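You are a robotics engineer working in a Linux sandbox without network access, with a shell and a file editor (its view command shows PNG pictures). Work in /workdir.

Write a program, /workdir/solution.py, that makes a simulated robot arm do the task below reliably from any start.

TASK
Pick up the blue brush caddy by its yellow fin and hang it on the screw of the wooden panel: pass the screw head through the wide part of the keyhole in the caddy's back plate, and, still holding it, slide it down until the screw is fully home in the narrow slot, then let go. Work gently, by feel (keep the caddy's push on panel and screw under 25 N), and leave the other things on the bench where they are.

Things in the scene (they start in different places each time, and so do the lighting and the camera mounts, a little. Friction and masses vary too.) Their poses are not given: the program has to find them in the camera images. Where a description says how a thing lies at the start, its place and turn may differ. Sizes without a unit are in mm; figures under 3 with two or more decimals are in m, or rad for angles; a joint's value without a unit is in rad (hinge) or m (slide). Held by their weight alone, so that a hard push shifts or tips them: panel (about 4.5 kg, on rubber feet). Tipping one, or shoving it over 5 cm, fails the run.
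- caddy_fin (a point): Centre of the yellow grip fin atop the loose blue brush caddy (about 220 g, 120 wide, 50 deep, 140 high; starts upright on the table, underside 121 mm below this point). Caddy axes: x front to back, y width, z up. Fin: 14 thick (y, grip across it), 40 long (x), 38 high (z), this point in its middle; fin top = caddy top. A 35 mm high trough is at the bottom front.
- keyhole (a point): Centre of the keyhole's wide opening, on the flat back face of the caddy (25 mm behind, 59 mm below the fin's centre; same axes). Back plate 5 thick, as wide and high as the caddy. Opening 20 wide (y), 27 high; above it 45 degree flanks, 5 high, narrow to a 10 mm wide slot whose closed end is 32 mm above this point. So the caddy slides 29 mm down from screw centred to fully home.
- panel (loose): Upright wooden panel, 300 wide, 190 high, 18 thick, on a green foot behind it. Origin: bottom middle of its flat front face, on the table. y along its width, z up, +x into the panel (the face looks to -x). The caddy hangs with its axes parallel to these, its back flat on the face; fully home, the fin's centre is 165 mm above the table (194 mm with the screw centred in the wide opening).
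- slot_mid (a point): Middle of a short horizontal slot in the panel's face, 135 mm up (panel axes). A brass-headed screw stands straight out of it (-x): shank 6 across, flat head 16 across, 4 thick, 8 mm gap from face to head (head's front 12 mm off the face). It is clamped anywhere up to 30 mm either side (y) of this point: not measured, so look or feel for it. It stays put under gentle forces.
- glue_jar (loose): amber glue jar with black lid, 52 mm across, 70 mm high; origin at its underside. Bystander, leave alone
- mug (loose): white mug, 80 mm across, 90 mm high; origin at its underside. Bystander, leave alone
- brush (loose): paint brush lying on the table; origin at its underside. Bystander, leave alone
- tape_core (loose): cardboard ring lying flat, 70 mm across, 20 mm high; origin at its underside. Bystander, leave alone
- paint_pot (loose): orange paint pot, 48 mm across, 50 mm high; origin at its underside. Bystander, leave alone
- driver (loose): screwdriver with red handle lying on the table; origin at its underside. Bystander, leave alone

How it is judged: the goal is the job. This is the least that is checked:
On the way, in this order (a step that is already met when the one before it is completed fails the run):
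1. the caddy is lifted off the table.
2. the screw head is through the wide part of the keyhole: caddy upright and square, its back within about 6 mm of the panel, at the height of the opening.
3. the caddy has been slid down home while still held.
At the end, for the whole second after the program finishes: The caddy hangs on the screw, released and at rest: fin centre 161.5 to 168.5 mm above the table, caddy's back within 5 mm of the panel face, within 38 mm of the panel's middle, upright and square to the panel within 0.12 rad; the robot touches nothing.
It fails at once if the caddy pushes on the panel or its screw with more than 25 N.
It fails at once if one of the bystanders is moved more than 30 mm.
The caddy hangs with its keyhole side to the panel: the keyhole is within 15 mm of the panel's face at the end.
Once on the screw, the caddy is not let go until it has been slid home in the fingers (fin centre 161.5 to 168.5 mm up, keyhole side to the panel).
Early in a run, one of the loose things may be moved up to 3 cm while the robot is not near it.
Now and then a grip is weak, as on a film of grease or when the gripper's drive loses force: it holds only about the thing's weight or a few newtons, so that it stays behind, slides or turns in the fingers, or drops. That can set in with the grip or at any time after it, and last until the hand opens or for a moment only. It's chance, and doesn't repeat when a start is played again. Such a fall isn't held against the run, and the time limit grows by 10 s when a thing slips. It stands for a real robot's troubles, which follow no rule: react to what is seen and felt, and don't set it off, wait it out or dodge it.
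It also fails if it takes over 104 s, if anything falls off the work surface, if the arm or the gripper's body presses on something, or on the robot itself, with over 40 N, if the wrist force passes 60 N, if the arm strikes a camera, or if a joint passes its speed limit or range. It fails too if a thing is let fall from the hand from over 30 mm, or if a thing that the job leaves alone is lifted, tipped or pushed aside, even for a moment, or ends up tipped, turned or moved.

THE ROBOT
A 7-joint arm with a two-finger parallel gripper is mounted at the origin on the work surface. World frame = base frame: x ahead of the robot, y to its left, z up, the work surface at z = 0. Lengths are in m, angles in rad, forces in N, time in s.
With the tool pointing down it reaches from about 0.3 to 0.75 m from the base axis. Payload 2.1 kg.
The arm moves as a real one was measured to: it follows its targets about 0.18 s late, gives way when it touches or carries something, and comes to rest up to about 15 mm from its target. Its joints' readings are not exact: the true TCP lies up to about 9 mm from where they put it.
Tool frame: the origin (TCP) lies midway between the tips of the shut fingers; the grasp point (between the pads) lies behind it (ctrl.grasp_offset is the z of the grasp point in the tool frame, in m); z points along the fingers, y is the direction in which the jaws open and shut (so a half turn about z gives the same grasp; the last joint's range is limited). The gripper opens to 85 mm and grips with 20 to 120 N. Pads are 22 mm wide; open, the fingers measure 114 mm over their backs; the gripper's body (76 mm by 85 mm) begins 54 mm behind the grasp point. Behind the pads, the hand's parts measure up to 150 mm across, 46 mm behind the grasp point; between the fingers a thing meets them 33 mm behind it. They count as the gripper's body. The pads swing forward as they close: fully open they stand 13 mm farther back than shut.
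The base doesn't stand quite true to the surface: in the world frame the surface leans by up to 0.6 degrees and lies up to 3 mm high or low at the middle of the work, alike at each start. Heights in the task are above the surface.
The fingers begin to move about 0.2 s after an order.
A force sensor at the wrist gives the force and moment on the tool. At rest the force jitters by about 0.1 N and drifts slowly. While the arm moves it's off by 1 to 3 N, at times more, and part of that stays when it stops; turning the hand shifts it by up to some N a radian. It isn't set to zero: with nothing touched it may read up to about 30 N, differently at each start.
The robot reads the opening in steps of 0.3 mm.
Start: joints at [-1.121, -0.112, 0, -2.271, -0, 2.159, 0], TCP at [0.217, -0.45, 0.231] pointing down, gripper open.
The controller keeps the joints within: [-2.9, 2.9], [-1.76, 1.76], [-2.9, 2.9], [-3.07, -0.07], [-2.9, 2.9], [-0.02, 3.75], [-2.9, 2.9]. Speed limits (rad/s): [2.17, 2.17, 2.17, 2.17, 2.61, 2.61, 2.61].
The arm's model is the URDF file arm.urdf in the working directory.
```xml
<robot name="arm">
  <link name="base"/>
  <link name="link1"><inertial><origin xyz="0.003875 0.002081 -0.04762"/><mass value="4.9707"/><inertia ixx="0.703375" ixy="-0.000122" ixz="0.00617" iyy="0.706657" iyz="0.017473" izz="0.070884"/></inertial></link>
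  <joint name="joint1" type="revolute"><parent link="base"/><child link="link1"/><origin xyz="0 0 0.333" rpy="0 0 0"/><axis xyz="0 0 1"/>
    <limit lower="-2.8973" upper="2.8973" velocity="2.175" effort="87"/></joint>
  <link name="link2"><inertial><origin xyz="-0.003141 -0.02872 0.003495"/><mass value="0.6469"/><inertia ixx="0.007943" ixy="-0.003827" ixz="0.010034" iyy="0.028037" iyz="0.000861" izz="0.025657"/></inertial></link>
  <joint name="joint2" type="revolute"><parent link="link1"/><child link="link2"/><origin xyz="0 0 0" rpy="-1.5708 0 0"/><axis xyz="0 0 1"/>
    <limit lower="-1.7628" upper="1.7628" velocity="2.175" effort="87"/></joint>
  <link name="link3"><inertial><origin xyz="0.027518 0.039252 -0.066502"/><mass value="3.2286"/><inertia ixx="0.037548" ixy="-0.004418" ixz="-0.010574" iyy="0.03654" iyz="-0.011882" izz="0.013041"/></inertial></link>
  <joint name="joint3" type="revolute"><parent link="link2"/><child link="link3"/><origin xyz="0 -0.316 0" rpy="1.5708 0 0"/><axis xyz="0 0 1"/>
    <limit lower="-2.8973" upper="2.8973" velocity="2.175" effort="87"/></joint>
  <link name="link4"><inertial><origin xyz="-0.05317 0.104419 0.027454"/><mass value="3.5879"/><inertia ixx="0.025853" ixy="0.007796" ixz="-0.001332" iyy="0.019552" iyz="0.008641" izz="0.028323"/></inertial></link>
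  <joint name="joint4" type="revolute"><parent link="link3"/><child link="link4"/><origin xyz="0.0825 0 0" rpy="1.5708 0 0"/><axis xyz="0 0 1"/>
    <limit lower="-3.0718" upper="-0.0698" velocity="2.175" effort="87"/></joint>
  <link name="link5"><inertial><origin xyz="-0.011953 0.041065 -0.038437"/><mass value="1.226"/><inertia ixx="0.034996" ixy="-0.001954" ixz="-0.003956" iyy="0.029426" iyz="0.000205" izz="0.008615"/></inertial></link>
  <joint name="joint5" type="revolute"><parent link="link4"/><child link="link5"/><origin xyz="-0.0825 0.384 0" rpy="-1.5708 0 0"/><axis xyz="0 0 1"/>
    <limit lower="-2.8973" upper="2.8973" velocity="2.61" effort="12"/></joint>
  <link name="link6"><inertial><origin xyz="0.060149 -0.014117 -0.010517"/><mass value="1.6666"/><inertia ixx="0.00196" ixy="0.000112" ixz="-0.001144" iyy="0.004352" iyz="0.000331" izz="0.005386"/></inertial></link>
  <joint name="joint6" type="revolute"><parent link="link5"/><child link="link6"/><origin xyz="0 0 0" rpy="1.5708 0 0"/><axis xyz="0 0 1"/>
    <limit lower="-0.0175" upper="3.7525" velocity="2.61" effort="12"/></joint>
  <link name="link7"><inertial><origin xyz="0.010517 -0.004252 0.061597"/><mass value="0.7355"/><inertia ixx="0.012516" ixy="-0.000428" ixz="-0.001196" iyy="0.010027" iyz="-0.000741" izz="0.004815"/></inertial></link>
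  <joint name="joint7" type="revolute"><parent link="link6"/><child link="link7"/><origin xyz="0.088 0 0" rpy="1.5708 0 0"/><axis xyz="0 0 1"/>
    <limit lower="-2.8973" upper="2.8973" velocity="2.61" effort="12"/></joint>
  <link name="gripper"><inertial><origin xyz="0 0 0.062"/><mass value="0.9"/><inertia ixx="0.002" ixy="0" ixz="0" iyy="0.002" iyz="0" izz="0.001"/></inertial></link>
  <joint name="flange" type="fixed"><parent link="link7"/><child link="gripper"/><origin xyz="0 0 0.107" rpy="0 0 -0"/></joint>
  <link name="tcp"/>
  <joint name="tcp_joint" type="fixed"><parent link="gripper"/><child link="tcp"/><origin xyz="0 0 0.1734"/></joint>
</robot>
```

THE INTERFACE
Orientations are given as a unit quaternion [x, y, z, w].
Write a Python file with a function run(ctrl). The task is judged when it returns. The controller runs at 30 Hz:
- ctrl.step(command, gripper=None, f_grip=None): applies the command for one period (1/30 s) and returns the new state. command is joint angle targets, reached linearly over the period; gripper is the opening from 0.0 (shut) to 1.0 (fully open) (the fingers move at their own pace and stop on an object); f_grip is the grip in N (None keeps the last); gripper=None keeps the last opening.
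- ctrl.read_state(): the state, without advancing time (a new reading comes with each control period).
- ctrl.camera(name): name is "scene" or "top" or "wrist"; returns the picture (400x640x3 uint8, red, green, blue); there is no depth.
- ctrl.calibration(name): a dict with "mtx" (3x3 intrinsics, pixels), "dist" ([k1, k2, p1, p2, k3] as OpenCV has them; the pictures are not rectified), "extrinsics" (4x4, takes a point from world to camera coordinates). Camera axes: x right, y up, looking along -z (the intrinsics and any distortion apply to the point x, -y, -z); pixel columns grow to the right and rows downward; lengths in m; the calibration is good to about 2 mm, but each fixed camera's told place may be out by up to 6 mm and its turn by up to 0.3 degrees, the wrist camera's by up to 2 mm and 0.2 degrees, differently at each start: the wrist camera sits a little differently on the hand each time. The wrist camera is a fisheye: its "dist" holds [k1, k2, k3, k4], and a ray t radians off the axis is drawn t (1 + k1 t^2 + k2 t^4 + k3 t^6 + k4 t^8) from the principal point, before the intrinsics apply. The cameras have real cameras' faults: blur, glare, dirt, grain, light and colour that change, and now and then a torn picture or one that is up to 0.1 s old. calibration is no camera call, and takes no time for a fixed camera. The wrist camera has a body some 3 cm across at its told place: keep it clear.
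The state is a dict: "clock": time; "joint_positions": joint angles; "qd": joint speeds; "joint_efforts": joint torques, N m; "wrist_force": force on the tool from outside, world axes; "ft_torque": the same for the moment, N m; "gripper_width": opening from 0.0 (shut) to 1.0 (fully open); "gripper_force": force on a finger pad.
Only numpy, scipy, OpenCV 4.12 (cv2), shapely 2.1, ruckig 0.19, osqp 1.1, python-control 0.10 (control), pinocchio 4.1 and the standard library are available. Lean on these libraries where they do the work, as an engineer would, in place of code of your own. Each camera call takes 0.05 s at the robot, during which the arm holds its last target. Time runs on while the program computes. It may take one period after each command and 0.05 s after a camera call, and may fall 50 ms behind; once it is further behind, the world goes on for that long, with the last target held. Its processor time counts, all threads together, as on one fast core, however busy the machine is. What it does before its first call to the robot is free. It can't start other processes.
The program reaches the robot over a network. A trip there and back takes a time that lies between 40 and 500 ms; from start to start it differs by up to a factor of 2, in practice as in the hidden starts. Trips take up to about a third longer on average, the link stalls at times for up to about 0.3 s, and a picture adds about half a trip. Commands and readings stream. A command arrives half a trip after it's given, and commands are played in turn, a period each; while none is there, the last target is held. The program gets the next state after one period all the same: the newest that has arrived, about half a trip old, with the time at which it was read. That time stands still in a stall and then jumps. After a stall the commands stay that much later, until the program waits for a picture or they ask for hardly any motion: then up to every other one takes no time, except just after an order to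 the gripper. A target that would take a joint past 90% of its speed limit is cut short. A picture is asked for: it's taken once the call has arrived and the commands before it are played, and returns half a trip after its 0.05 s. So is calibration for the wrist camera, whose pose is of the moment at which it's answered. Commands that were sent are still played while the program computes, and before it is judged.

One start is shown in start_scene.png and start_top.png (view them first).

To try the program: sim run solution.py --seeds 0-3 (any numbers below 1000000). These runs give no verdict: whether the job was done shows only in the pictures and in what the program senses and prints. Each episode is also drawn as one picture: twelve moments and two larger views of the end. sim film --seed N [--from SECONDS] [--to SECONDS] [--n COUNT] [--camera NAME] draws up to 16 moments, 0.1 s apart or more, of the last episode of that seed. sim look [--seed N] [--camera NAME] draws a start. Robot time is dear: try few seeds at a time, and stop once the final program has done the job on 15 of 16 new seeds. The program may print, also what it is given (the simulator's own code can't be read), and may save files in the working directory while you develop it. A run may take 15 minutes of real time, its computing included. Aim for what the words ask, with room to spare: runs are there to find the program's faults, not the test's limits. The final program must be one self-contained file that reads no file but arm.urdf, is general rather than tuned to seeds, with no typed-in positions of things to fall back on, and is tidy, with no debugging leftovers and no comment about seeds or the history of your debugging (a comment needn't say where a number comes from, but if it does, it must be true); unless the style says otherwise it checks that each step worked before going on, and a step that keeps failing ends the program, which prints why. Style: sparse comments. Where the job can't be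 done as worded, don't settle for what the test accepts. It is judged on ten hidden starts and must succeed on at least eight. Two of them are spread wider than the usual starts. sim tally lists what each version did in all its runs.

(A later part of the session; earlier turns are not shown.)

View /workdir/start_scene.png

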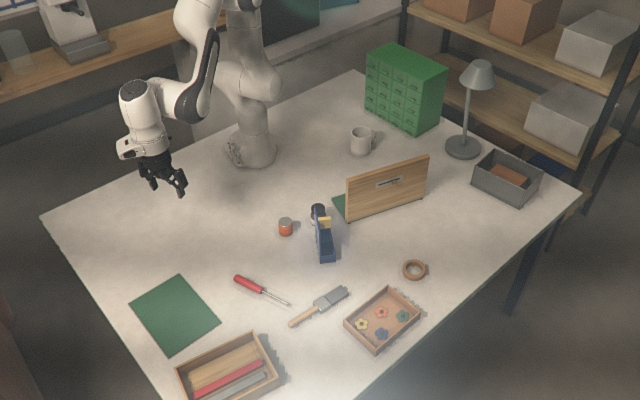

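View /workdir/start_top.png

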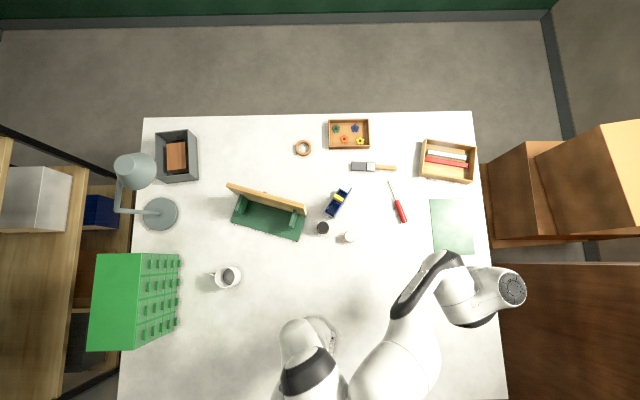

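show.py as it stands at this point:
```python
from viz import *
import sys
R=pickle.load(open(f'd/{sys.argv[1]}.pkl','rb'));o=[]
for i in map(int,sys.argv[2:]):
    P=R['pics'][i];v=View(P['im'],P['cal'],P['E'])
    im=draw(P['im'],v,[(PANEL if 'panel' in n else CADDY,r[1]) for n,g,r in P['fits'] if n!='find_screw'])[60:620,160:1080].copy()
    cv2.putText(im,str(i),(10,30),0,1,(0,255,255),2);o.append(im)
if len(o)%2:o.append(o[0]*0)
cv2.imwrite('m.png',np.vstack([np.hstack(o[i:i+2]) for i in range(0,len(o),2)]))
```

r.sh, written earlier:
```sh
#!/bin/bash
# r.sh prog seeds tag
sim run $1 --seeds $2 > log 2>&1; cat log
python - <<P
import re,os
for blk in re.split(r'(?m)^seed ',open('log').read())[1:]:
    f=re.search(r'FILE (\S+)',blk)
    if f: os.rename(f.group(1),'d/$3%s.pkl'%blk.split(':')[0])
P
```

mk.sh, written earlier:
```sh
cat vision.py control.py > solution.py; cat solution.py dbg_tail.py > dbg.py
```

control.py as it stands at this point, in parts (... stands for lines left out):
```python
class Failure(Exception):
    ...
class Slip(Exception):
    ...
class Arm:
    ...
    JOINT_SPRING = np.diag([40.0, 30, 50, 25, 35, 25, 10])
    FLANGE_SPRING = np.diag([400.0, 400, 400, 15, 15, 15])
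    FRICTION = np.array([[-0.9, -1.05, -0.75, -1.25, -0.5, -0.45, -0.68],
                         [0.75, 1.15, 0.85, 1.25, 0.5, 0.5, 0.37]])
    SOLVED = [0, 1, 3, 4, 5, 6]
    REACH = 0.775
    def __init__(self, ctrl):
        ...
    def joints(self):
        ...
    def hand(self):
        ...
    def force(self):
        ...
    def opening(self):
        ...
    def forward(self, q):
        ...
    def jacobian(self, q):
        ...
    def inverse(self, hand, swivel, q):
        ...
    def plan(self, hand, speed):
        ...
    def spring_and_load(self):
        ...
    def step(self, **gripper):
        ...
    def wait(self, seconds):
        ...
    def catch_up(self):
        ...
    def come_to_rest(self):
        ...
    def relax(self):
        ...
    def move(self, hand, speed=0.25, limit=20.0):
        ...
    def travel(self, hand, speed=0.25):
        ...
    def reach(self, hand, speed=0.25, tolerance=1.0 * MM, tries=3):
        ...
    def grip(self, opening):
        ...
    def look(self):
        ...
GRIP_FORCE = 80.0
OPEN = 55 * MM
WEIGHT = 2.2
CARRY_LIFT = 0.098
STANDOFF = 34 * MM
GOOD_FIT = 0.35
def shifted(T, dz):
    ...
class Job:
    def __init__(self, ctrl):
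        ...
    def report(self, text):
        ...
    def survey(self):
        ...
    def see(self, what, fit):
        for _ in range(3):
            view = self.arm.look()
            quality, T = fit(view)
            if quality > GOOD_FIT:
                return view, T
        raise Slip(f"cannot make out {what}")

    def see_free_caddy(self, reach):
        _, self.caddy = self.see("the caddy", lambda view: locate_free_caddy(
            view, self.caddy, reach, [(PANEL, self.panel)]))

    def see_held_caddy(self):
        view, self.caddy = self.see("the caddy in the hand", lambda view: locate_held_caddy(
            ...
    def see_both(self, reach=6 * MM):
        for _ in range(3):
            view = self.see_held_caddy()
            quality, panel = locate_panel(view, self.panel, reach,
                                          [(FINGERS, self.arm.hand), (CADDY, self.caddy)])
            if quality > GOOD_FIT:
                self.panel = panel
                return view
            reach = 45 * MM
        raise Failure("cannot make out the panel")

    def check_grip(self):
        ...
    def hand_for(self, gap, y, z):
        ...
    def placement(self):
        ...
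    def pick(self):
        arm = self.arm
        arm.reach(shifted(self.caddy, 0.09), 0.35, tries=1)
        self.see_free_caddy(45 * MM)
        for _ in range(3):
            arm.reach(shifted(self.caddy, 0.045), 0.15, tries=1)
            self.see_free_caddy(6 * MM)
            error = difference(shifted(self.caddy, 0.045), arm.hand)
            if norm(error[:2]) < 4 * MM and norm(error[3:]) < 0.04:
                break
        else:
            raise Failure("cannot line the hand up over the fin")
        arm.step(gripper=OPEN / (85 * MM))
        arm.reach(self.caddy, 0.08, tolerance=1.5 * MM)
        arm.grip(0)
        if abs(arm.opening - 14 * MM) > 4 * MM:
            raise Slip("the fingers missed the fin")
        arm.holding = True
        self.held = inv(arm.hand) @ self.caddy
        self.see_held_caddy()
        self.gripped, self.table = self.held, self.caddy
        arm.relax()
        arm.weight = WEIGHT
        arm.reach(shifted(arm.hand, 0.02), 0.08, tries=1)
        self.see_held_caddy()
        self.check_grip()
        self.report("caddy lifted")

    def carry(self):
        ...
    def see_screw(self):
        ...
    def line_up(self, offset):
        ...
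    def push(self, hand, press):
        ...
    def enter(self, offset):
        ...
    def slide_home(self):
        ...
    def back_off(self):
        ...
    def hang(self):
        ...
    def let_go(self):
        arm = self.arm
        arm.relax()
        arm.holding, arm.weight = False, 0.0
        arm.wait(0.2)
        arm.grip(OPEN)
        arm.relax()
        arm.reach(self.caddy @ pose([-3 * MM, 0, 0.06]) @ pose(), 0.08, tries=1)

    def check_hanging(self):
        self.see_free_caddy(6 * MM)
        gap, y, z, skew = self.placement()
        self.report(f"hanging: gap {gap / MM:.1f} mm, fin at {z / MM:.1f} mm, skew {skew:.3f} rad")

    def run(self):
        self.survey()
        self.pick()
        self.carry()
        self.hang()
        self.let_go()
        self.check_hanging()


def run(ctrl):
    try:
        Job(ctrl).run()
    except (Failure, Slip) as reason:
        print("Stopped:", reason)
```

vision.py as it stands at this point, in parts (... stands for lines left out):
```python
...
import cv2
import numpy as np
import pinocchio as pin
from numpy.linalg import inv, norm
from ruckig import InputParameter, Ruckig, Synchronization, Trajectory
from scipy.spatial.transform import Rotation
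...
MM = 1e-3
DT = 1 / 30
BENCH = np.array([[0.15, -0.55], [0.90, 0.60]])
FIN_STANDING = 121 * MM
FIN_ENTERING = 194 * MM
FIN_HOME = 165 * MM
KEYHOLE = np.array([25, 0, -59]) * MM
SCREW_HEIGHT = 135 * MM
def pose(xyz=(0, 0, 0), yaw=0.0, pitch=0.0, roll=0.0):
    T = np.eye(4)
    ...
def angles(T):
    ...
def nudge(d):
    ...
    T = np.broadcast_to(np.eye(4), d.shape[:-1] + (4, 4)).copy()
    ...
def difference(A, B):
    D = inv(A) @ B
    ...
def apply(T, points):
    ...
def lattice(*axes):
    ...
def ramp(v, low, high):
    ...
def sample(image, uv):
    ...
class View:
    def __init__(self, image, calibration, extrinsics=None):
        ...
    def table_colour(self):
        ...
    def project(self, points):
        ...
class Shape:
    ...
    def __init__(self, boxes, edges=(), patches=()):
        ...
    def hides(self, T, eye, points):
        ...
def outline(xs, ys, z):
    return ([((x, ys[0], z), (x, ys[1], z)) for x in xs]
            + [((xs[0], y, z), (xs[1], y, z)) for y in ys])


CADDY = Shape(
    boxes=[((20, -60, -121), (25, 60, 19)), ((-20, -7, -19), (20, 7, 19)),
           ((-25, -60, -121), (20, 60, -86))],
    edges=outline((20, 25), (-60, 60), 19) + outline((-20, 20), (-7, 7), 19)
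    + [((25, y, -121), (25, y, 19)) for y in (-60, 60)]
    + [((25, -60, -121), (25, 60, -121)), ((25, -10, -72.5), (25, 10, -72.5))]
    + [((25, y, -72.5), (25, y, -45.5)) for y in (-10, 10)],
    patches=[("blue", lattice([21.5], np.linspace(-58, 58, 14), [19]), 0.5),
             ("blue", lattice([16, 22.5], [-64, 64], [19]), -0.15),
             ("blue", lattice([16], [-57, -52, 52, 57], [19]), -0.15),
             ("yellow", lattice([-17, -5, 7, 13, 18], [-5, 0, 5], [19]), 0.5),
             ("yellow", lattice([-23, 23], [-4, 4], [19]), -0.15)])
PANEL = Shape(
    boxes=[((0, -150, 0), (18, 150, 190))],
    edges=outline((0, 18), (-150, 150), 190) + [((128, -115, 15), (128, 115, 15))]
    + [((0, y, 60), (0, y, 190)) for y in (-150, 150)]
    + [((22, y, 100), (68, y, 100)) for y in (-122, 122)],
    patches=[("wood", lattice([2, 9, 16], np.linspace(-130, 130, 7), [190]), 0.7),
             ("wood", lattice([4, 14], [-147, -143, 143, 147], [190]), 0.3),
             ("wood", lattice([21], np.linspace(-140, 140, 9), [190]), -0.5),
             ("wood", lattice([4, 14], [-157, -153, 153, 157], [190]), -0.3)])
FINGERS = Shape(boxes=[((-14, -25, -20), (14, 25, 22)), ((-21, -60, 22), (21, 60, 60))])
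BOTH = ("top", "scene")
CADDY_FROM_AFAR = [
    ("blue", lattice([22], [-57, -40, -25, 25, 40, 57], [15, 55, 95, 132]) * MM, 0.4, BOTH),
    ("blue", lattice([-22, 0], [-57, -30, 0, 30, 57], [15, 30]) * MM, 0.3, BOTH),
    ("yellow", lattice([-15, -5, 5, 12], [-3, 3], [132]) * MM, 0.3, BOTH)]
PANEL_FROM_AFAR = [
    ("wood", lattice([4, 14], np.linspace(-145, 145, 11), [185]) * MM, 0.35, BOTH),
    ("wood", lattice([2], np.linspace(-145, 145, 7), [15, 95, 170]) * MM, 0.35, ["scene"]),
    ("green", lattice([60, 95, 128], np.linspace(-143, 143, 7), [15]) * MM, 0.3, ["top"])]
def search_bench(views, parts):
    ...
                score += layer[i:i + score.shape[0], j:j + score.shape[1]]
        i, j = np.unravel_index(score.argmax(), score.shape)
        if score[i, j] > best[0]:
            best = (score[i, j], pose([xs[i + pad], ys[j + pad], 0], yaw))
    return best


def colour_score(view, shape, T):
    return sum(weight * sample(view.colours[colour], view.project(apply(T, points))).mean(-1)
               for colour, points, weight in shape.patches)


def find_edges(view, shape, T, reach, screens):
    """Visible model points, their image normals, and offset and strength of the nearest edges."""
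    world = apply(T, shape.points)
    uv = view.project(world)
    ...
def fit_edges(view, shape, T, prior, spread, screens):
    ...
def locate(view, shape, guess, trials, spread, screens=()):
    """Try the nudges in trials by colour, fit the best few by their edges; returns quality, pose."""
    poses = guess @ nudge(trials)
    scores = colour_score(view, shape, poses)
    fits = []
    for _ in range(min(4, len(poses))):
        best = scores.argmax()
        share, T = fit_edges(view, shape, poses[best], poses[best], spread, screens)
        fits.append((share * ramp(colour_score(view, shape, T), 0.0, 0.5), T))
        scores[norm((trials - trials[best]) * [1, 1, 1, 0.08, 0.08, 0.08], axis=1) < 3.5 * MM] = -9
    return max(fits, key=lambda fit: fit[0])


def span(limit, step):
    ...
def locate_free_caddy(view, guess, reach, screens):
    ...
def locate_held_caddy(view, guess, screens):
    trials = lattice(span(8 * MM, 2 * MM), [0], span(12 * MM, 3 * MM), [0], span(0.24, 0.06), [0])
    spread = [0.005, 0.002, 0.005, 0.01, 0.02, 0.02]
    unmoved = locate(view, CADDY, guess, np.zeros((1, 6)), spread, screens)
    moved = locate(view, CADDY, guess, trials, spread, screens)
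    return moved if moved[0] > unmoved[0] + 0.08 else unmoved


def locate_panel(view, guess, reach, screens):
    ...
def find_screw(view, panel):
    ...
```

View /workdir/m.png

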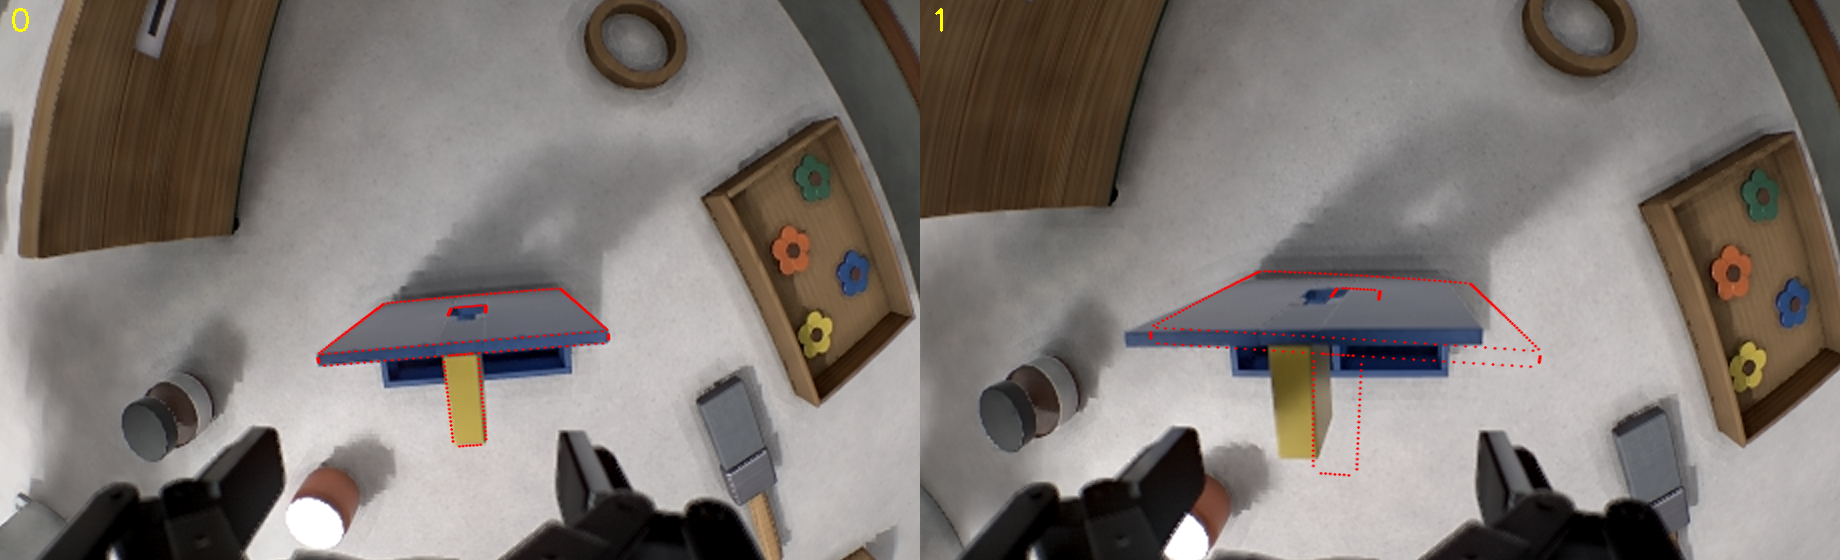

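```bash
cd /workdir; python - <<'E'
s=open('control.py').read()
s=s.replace("def see_free_caddy(self, reach):","def see_free_caddy(self):").replace("view, self.caddy, reach, [(PANEL, self.panel)]))","view, self.caddy, 45 * MM, [(PANEL, self.panel)]))").replace("see_free_caddy(45 * MM)","see_free_caddy()").replace("see_free_caddy(6 * MM)","see_free_caddy()")
a=s.index("        for _ in range(3):\n            arm.reach(shifted(self.caddy, 0.045)");b=s.index("        arm.grip(0)")
s=s[:a]+'''        arm.step(gripper=OPEN / (85 * MM))
        height = 0.045
        for _ in range(6):
            arm.reach(self.caddy @ pose([0, 0, height]), 0.1, 1.5 * MM, tries=1 if height else 2)
            self.see_free_caddy()
            error = difference(self.caddy @ pose([0, 0, height]), arm.hand)
            if height == 0 and norm(error[:3]) < 3 * MM and norm(error[3:]) < 0.03:
                break
            height = 0 if norm(error[:2]) < 5 * MM and norm(error[3:]) < 0.05 else 0.045
        else:
            raise Failure("cannot line the hand up on the fin")
'''+s[b:]
open('control.py','w').write(s)
E
sh mk.sh; time ./r.sh dbg.py 4 b
```

```text
seed 4: ran (30.07 s, 1.18 s of it while the program computed)
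  peaks (forces smoothed over 0.04 s; joint_speed as a share of its limit): {'wrist_N': 3.46, 'joint_speed': 0.76}
  printed:
          rest 3.3 [ 1.3  1.1 -0.4  3.9  0.5  1.9] [ 1  1  0  1  1 -1  1]
       #0 3.5 free_caddy q=0.85 [594.1 -84.8 125.5][1048.8   19.   -14.1]
          rest 5.2 [-0.   2.3 -2.8  5.2 -3.8 -2.7] [-1  1  0 -1 -1  1 -1]
       #1 5.4 free_caddy q=0.81 [585.  -67.7 125.1][1049.7   18.9  -12.9]
          rest 6.7 [ 1.8 -1.2  0.4  0.5  0.5  0.1] [ 1 -1  0 -1 -1  1  1]
       #2 7.0 free_caddy q=0.87 [585.4 -67.6 125.5][1050.8   17.4  -14.3]
          rest 8.4 [-0.4  1.4 -1.2  0.3 -0.   0.6] [-1  1  0 -1 -1  1 -1]
          rest 9.2 [ 0.   0.2  0.4 -0.2 -0.1  0.4] [ 0  1  0  1  0 -1  0]
       #3 9.4 free_caddy q=0.86 [585.6 -66.1 125.8][1054.4   17.5  -13.4]
       #4 10.6 held_caddy q=0.86 [ 1.2 -0.5 -0. ][ 5.  -0.   2.4]
          rest 11.7 [-0.3 -0.6  2.5 -2.   0.7  0.5] [ 0 -1  0  1  1 -1 -1]
       #5 11.9 held_caddy q=0.86 [ 1.2 -0.5 -0.2][ 4.9 -0.8  3.8]
     11.9 s  caddy lifted
          rest 15.3 [-2.   1.8  0.6  5.2  9.9  2.1] [ 1  1  0  1  1 -1 -1]
       #6 15.6 held_caddy q=0.90 [ 1.3 -0.5 -0.1][ 4.  -0.3  2.7]
       #6 15.6 panel q=0.87 [601.  180.8  -1.2][2353.5   23.8    0.2]
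          place [ 86.  126.7 223.6  14.6] F [ 3.8  5.3 -3.8] grip 78 13.1
          rest 17.7 [2.4 1.2 0.5 0.5 0.8 1.7] [ 1  1  0  1 -1 -1  1]
       #7 17.9 held_caddy q=0.81 [ 1.3 -0.5 -0.3][ 4.6 -0.8  2.8]
       #7 17.9 panel q=0.82 [602.4 180.4   1.7][2356.    22.5    0.8]
          place [ 33.9   2.1 206.5   1.5] F [ 4.1  4.9 -3.8] grip 78 13.1
          screw 0.33 5.5
          rest 19.0 [-2.4 -2.1 -0.7 -1.2  1.8  0.2] [-1  1  0 -1  1  1 -1]
       #8 19.2 held_caddy q=0.83 [ 1.3 -0.5 -0.4][ 5.  -0.6  2.1]
       #8 19.2 panel q=0.82 [602.4 180.6   2.1][2356.3   23.1    0.1]
          place [ 36.9   3.4 192.9   2.3] F [ 4.   5.1 -3.7] grip 78 13.1
          screw 0.32 5.5
          rest 20.5 [-1.5 -1.3 -0.7  0.4  0.1 -0.5] [ 1 -1  0 -1  0  1  1]
          rest 21.3 [-0.5  0.2 -0.2  0.2  0.3 -0.5] [ 1 -1  0 -1  0  1  0]
       #9 21.6 held_caddy q=0.82 [ 1.4 -0.5 -0.1][4.8 0.9 2.6]
       #9 21.6 panel q=0.80 [602.5 181.3   2.1][2357.5   21.2   -0.3]
          place [ 19.6   6.3 194.    4.3] F [ 4.4  5.1 -3.6] grip 78 13.1
          rest 23.0 [-0.5 -0.  -0.2 -0.2  0.9  0.8] [ 1 -1  0 -1  1  1  1]
       #10 23.3 held_caddy q=0.87 [ 1.3 -0.6  0.1][2.6 7.9 2. ]
       #10 23.3 panel q=0.76 [602.4 182.2   2.4][2357.7   20.    -0.4]
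          place [  0.6   5.8 193.5   9.3] F [ 1.3  5.3 -3.9] grip 78 13.1
     23.3 s  screw head through the keyhole
          rest 25.4 [-0.3  1.   1.9 -0.9  4.3  0.2] [-1  1  0 -1  1  1 -1]
       #11 25.6 held_caddy q=0.88 [ 1.1 -0.5  0.1][-0.2  7.9  1.7]
       #11 25.6 panel q=0.73 [602.  182.5   2.9][2357.8   21.9    3.1]
          place [  1.4   6.7 165.2   5.8] F [3.  6.  1.4] grip 79 13.1
     25.6 s  gap 1.4 mm, fin at 165.2 mm, screw bears 5.2 N
          rest 28.3 [-0.5  1.1  1.4 -0.2 -0.3 -0.6] [ 1 -1  0  1 -1 -1  1]
       #12 28.6 free_caddy q=0.92 [614.1 160.2 168.5][2356.2   10.5   -3.6]
     28.6 s  hanging: gap 2.3 mm, fin at 165.3 mm, skew 0.013 rad
    FILE d/x_1799214747748026.pkl
seed 4 drawn, picture: /workdir/pics/film_21_4.png
1 run

real	0m36.672s
user	0m0.065s
sys	0m0.008s
```

```bash
cd /workdir; python show.py b4 3 5 6 8 9 10 11 12
```

View /workdir/m.png

View /workdir/pics/film_21_4.png

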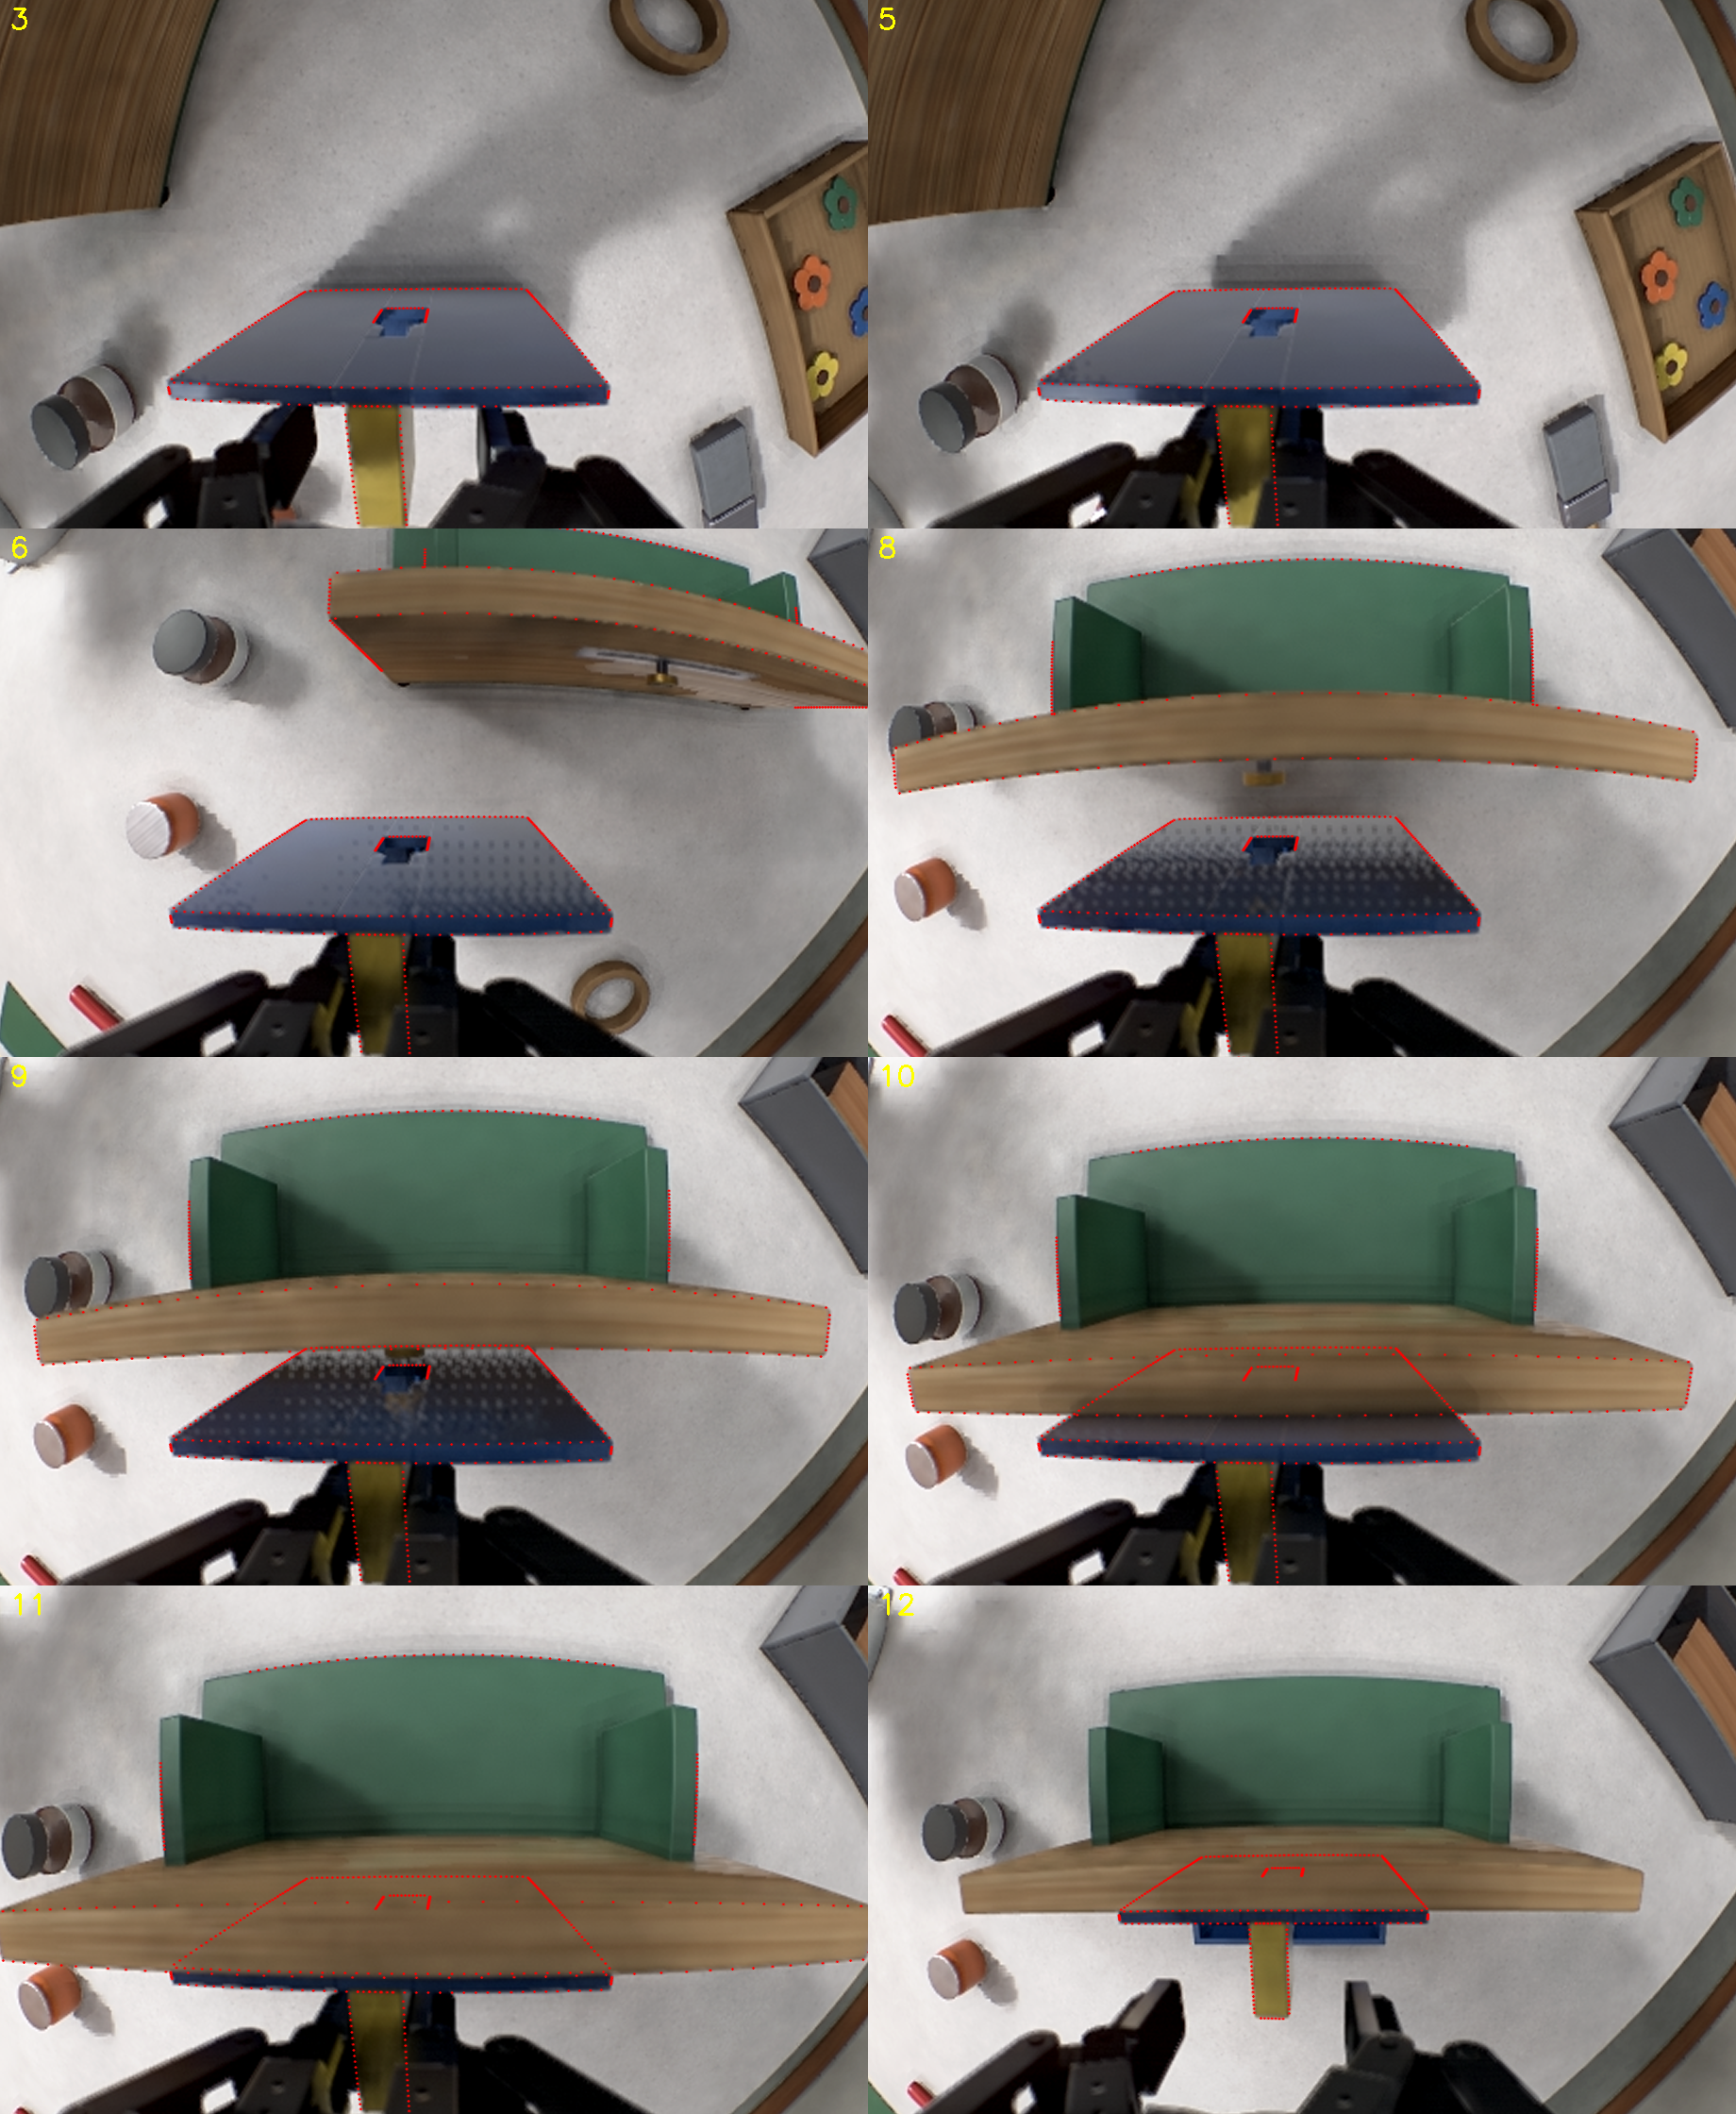

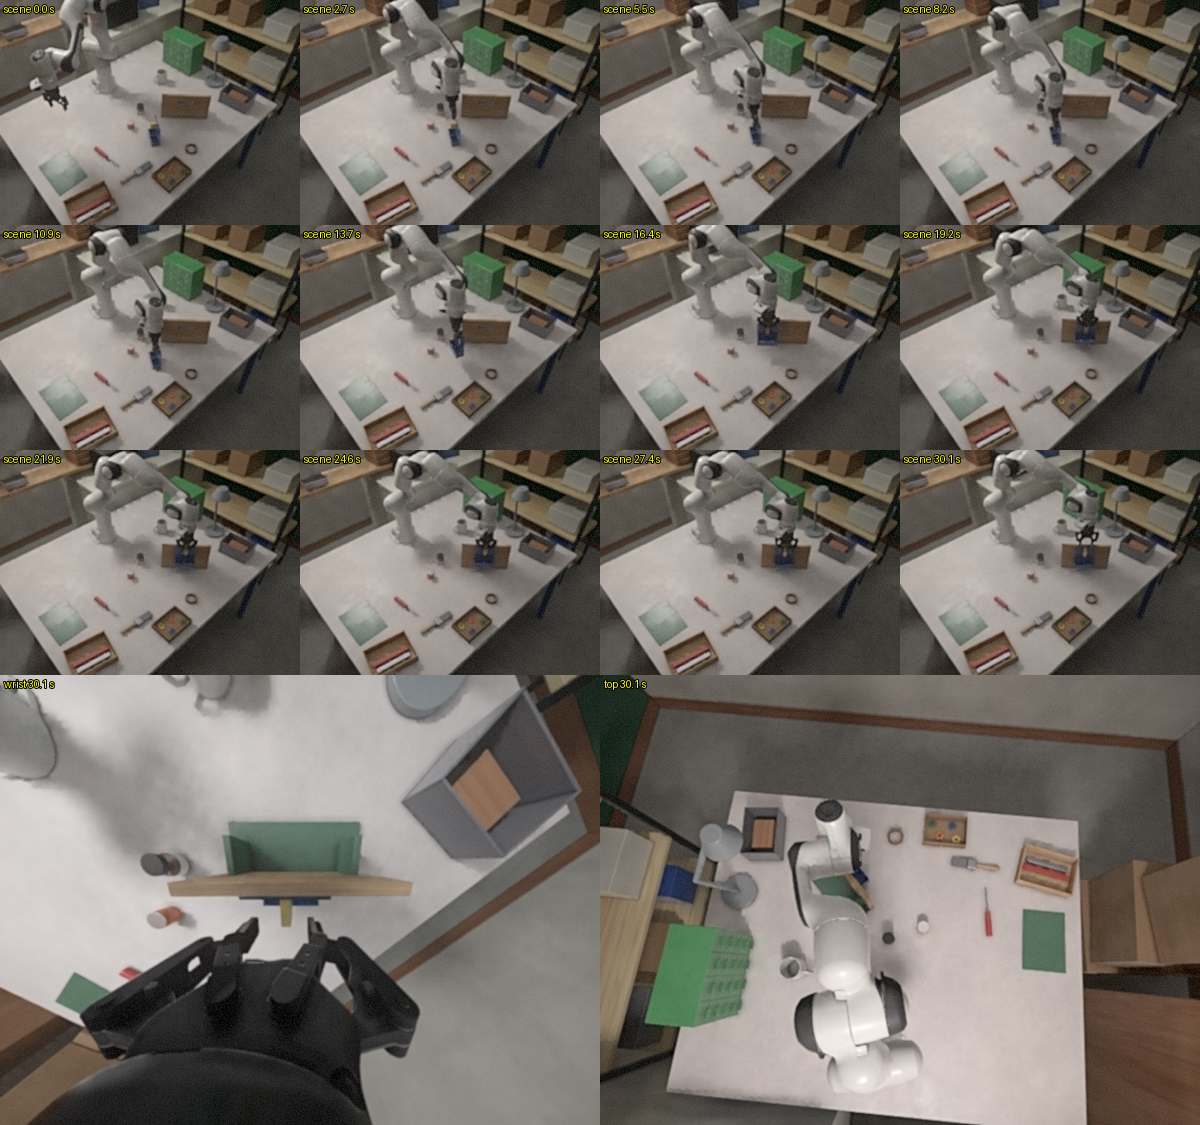

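```bash
cd /workdir; python - <<'E'
s=open('vision.py').read()
s=s.replace('''             ("wood", lattice([21], np.linspace(-140, 140, 9), [190]), -0.5),
''','''             ("wood", lattice([-3, 21], np.linspace(-140, 140, 9), [190]), -0.5),
             ("wood", lattice([-8, 26], np.linspace(-90, 90, 5), [20]), -0.2),
''')
s=s.replace('''def colour_score(view, shape, T):
    return sum(weight * sample(view.colours[colour], view.project(apply(T, points))).mean(-1)
               for colour, points, weight in shape.patches)
''','''def colour_score(view, shape, guess, T):
    """Patches of negative weight lie around the shape, and count where it is not behind them."""
    score = 0.0
    for colour, points, weight in shape.patches:
        if weight < 0:
            beyond = view.eye + 5 * (apply(guess, points) - view.eye)
            points = points[~shape.hides(guess, view.eye, beyond)]
        if len(points):
            score += weight * sample(view.colours[colour], view.project(apply(T, points))).mean(-1)
    return score
''').replace("colour_score(view, shape, poses)","colour_score(view, shape, guess, poses)").replace("colour_score(view, shape, T), 0.0, 0.5","colour_score(view, shape, T, T), 0.0, 0.4")
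s=s.replace("span(12 * MM, 3 * MM), [0], span(0.24, 0.06), [0])","span(18 * MM, 3 * MM) - 9 * MM,\n                     [0], span(0.3, 0.06), [0])")
open('vision.py','w').write(s)
s=open('control.py').read()
a=s.index("    def check_hanging")
s=s[:a]+'''    def check_hanging(self):
        self.see_free_caddy()
        gap, _, z, skew = self.placement()
        if gap > 5 * MM or abs(z - FIN_HOME) > 3.5 * MM or skew > 0.1:
            raise Failure("the caddy does not hang as it should")
        self.report(f"hanging: gap {gap / MM:.1f} mm, fin at {z / MM:.1f} mm, skew {skew:.3f} rad")

    def set_down(self):
        arm = self.arm
        caddy = arm.hand @ self.held
        gap = -apply(inv(self.panel) @ caddy, KEYHOLE)[0]
        if gap < STANDOFF - 5 * MM and self.screw is not None:
            self.back_off()
            caddy = arm.hand @ self.held
        spot = self.table @ pose(yaw=angles(inv(self.table) @ caddy)[0])
        spot[:2, 3] = caddy[:2, 3]
        arm.move(spot @ pose([0, 0, 12 * MM]) @ inv(self.held), 0.08, limit=7.0)
        arm.move(spot @ pose([0, 0, -4 * MM]) @ inv(self.held), 0.03, limit=7.0)
        arm.come_to_rest()
        self.caddy = spot

    def recover(self):
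        arm = self.arm
        arm.relax()
        if arm.holding and arm.opening > 8 * MM:
            try:
                self.set_down()
            except Slip as reason:
                self.report(reason)
        self.let_go()
        try:
            self.see_free_caddy()
        except Slip:
            self.survey()

    def run(self):
        self.survey()
        for _ in range(4):
            try:
                self.pick()
                self.carry()
                self.hang()
                break
            except Slip as reason:
                self.report(reason)
                self.recover()
        else:
            raise Failure("the grip keeps failing")
        self.let_go()
        self.check_hanging()


'''+s[s.index("def run(ctrl)"):]
s=s.replace("arm.reach(self.caddy @ pose([-3 * MM, 0, 0.06]) @ pose(), 0.08, tries=1)","arm.reach(shifted(arm.hand @ pose([-2 * MM, 0, 0]), 0.06), 0.08, tries=1)")
open('control.py','w').write(s)
E
sh mk.sh; time ./r.sh dbg.py 0-3 b > /dev/null; cp log log1;  ./r.sh dbg.py 5-8 b > /dev/null; cat log >> log1; grep -vE "rest|held_caddy q=0.[6-9]|panel q=0.[6-9]|free_caddy q=0.[6-9]" log1
```

```text
seed 0: ran (49.09 s, 1.84 s of it while the program computed)
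  peaks (forces smoothed over 0.04 s; joint_speed as a share of its limit): {'wrist_N': 3.72, 'joint_speed': 0.6}
  printed:
     12.2 s  caddy lifted
          place [ 83.4 124.6 216.3  45.7] F [  2.6  -5.5 -11.6] grip 82 12.5
     15.6 s  the caddy moved in the fingers
     29.2 s  caddy lifted
          place [ 88.3 122.3 221.8   1.6] F [  2.8  -5.8 -11.5] grip 78 13.1
          place [ 34.8   1.3 206.8   9.2] F [  2.7  -5.7 -11.6] grip 78 13.1
          screw 0.28 19.0
          place [ 37.6  16.  192.9  18.2] F [  2.6  -5.3 -11.6] grip 78 13.1
          screw 0.26 18.0
          place [ 20.   21.  193.5  14.2] F [  2.4  -6.  -11.5] grip 78 13.1
          place [ 19.1  18.7 194.    3.9] F [  2.8  -6.1 -11.6] grip 78 13.1
       #18 42.0 held_caddy q=0.58 [ 0.9 -1.2  1. ][ 1.3 22.9  7.6]
          place [  1.1  16.6 193.7  24.9] F [  0.2  -5.7 -11.7] grip 78 13.1
     42.0 s  screw head through the keyhole
          place [  3.   17.5 165.3   4.7] F [ 0.6 -5.5 -7.4] grip 78 13.1
     44.6 s  gap 3.0 mm, fin at 165.3 mm, screw bears 4.2 N
     47.6 s  hanging: gap 4.0 mm, fin at 165.2 mm, skew 0.009 rad
    FILE d/x_1799214835021575.pkl
seed 1: ran (34.5 s, 1.3 s of it while the program computed)
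  peaks (forces smoothed over 0.04 s; joint_speed as a share of its limit): {'wrist_N': 3.86, 'joint_speed': 0.63}
  printed:
     11.2 s  caddy lifted
          place [ 80.5 109.6 225.1  21.7] F [-2.   4.2 -5.1] grip 79 13.1
          place [ 34.3  -2.  206.1  17.1] F [-2.3  4.  -4.8] grip 79 13.1
          screw 0.33 -12.0
          place [ 35.8 -12.9 192.3   5.5] F [-2.6  4.3 -4.9] grip 79 13.1
          screw 0.31 -12.2
          place [ 19.6 -11.3 193.9   8.3] F [-2.4  4.1 -4.9] grip 79 13.1
          place [ 19.8 -10.7 194.3   2.2] F [-2.4  3.9 -4.8] grip 79 13.1
          place [ 19.1 -11.8 193.5   4.9] F [-2.5  4.  -4.8] grip 79 13.1
          place [  0.4 -13.5 193.5   8.4] F [-5.2  4.5 -5. ] grip 79 13.1
     28.0 s  screw head through the keyhole
          place [  1.1 -12.4 164.7   3.4] F [-3.3  4.5 -0.3] grip 80 13.1
     30.3 s  gap 1.1 mm, fin at 164.7 mm, screw bears 4.6 N
     33.0 s  hanging: gap 1.7 mm, fin at 164.2 mm, skew 0.016 rad
    FILE d/x_1799214821090341.pkl
seed 2: ran (65.38 s, 2.18 s of it while the program computed)
  peaks (forces smoothed over 0.04 s; joint_speed as a share of its limit): {'wrist_N': 4.37, 'joint_speed': 0.56}
  printed:
     10.9 s  caddy lifted
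          place [103.1 142.8 223.8  18.7] F [ -1.1   1.5 -10.6] grip 78 13.1
          place [ 34.6   2.3 206.7   8.2] F [ -1.1   1.9 -10.7] grip 78 13.1
          screw 0.24 4.5
          place [ 35.1   5.4 192.3   5.7] F [ -1.    1.6 -10.4] grip 78 13.1
          screw 0.31 4.2
          place [ 20.1   5.3 194.    5.8] F [ -1.4   1.6 -10.5] grip 78 13.1
          place [ 19.5   4.4 194.1   2.3] F [ -1.2   1.7 -10.2] grip 78 13.1
          place [  0.7   4.6 193.6  14.8] F [ -4.2   1.8 -10.6] grip 78 13.1
     26.4 s  screw head through the keyhole
       #11 28.9 held_caddy q=0.00 [-1.3 -0.7  0.7][ 0.6 16.9  1.2]
       #12 29.2 held_caddy q=0.00 [-1.3 -0.7  0.7][ 0.6 16.9  1.2]
       #13 29.4 held_caddy q=0.00 [-1.3 -0.7  0.7][ 0.6 16.9  1.2]
     29.4 s  cannot make out the caddy in the hand
     46.0 s  caddy lifted
          place [ 90.5   8.1 221.6   6.1] F [ -1.1   1.7 -10.4] grip 79 13.1
          place [ 37.8   0.2 206.8  10. ] F [ -1.2   1.3 -10.4] grip 79 13.1
          screw 0.28 4.5
          place [ 33.7   3.6 193.6   6.1] F [ -1.2   1.3 -10.5] grip 79 13.1
          screw 0.25 4.2
          place [ 19.8   5.2 193.8   5.6] F [ -1.1   1.7 -10.4] grip 79 13.1
          place [ 19.3   4.8 194.    2.2] F [ -1.1   1.7 -10.6] grip 79 13.1
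          place [  1.1   4.3 193.6  17.3] F [ -3.8   1.8 -10.3] grip 79 13.1
     58.4 s  screw head through the keyhole
          place [  2.6   4.6 166.    6. ] F [-2.6  2.1 -6.1] grip 79 13.1
     60.8 s  gap 2.6 mm, fin at 166.0 mm, screw bears 4.2 N
     63.9 s  hanging: gap 3.5 mm, fin at 165.7 mm, skew 0.004 rad
    FILE d/x_1799214849328357.pkl
seed 3: ran (32.82 s, 1.27 s of it while the program computed)
  peaks (forces smoothed over 0.04 s; joint_speed as a share of its limit): {'wrist_N': 3.05, 'joint_speed': 0.58}
  printed:
     12.1 s  caddy lifted
          place [ 83.6 129.5 225.1  36. ] F [-2.5 -1.3 -1.9] grip 78 12.8
          place [ 36.1  -0.5 205.5   8.1] F [-2.2 -1.1 -1.8] grip 78 12.8
          screw 0.44 -25.8
          place [ 35.1 -28.  192.6   4.9] F [-2.2 -1.  -1.8] grip 78 12.8
          screw 0.54 -28.0
          place [ 19.8 -25.9 194.5  10.2] F [-2.4 -1.3 -1.5] grip 78 12.8
          place [ 18.6 -27.9 194.6   0.5] F [-2.1 -1.3 -1.7] grip 78 12.8
          place [  0.9 -28.2 193.8  12.5] F [-4.7 -1.  -1.9] grip 78 12.8
     26.1 s  screw head through the keyhole
          place [  2.1 -26.9 164.2   6.4] F [-3.4 -1.   2.2] grip 78 12.8
     28.5 s  gap 2.1 mm, fin at 164.2 mm, screw bears 4.2 N
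     31.3 s  hanging: gap 2.9 mm, fin at 164.0 mm, skew 0.011 rad
    FILE d/x_1799214819561615.pkl
seed 0 drawn, picture: /workdir/pics/film_25_0.png
seed 1 drawn, picture: /workdir/pics/film_25_1.png
seed 2 drawn, picture: /workdir/pics/film_25_2.png
seed 3 drawn, picture: /workdir/pics/film_25_3.png
4 run
seed 5: ran (29.29 s, 1.23 s of it while the program computed)
  peaks (forces smoothed over 0.04 s; joint_speed as a share of its limit): {'wrist_N': 3.15, 'joint_speed': 0.59}
  printed:
     11.1 s  caddy lifted
          place [ 88.6 125.8 223.9  29.6] F [-5.1  4.7 -3.4] grip 78 13.1
          place [ 35.3   4.6 208.3  11.9] F [-4.9  4.8 -3.2] grip 78 13.1
          screw 0.41 -27.0
          place [ 34.4 -27.2 193.5   4.4] F [-5.   4.7 -3.3] grip 78 13.1
          screw 0.42 -27.8
          place [ 18.8 -28.1 192.2  19.7] F [-5.1  4.7 -3.4] grip 78 13.1
          place [  1.4 -27.  195.5  19.4] F [-7.7  4.8 -3.4] grip 78 13.1
     22.3 s  screw head through the keyhole
          place [ -2.5 -27.2 164.8  60.7] F [-6.6  4.9  0.7] grip 78 13.1
     24.8 s  gap -2.5 mm, fin at 164.8 mm, screw bears 4.1 N
     27.8 s  hanging: gap 0.4 mm, fin at 165.2 mm, skew 0.054 rad
    FILE d/x_1799214885726745.pkl
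seed 6: ran (2.12 s, 0.22 s of it while the program computed)
  peaks (forces smoothed over 0.04 s; joint_speed as a share of its limit): {'wrist_N': 0.11, 'joint_speed': 0.0}
  printed:
    Stopped: the hand cannot reach [ 0.5 -0.1  0.2]
    FILE d/x_1799214857200588.pkl
seed 7: ran (32.62 s, 1.27 s of it while the program computed)
  peaks (forces smoothed over 0.04 s; joint_speed as a share of its limit): {'wrist_N': 3.43, 'joint_speed': 0.45}
  printed:
     10.1 s  caddy lifted
          place [ 76.5 136.5 224.3  16.4] F [-4.6  3.1 -1.9] grip 82 12.8
          place [ 36.    3.  208.2   6.8] F [-4.4  3.1 -2. ] grip 82 12.8
          screw 0.32 -12.5
          place [ 36.  -13.4 192.8   9.3] F [-4.1  3.2 -1.9] grip 82 12.8
          screw 0.31 -14.2
          place [ 20.7 -12.6 194.5   9.4] F [-4.4  2.9 -1.9] grip 82 12.8
          place [ 19.2 -13.8 193.9   1.5] F [-4.4  3.1 -2.3] grip 82 12.8
          place [  0.6 -14.6 193.1  15.1] F [-6.5  2.9 -1.6] grip 82 12.8
     25.6 s  screw head through the keyhole
          place [  2.1 -14.5 165.2   3.9] F [-5.9  3.4  2.5] grip 83 12.8
     28.0 s  gap 2.1 mm, fin at 165.2 mm, screw bears 4.1 N
     31.1 s  hanging: gap 3.4 mm, fin at 164.9 mm, skew 0.008 rad
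    FILE d/x_1799214887750265.pkl
seed 8: ran (52.15 s, 2.15 s of it while the program computed)
  peaks (forces smoothed over 0.04 s; joint_speed as a share of its limit): {'wrist_N': 3.89, 'joint_speed': 0.51}
  printed:
     12.8 s  caddy lifted
          place [102.1 116.  222.3  19.3] F [-0.5 -0.3  2.8] grip 34 13.4
          place [ 38.4   2.5 204.   72.8] F [-0.4 -0.1  3. ] grip 33 13.4
          screw 0.32 21.5
     20.3 s  the caddy moved in the fingers
     33.5 s  caddy lifted
          place [ 89.3   6.2 224.3   3. ] F [-0.5 -0.3  2.9] grip 81 12.8
          place [ 39.5  -2.6 207.7   9.3] F [-0.4 -0.3  2.9] grip 81 12.8
          screw 0.36 21.0
          place [ 35.4  23.6 193.9   3.5] F [-0.6 -0.4  2.8] grip 81 12.8
          screw 0.33 23.0
          place [ 19.6  24.1 193.6   1.5] F [-0.8 -0.3  2.7] grip 81 12.8
          place [ 18.9  22.9 193.7   2.3] F [-0.8 -0.3  3. ] grip 81 12.8
          place [  0.8  22.6 193.9  15.6] F [-3.2 -0.5  3. ] grip 81 12.8
     45.2 s  screw head through the keyhole
          place [  1.8  22.3 165.5   4.1] F [-2.2 -0.3  7.4] grip 82 12.8
     47.8 s  gap 1.8 mm, fin at 165.5 mm, screw bears 4.4 N
     50.6 s  hanging: gap 2.2 mm, fin at 165.8 mm, skew 0.009 rad
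    FILE d/x_1799214912552517.pkl
seed 5 drawn, picture: /workdir/pics/film_29_5.png
seed 7 drawn, picture: /workdir/pics/film_29_7.png
seed 8 drawn, picture: /workdir/pics/film_29_8.png
4 run

real	1m4.461s
user	0m0.063s
sys	0m0.006s
```

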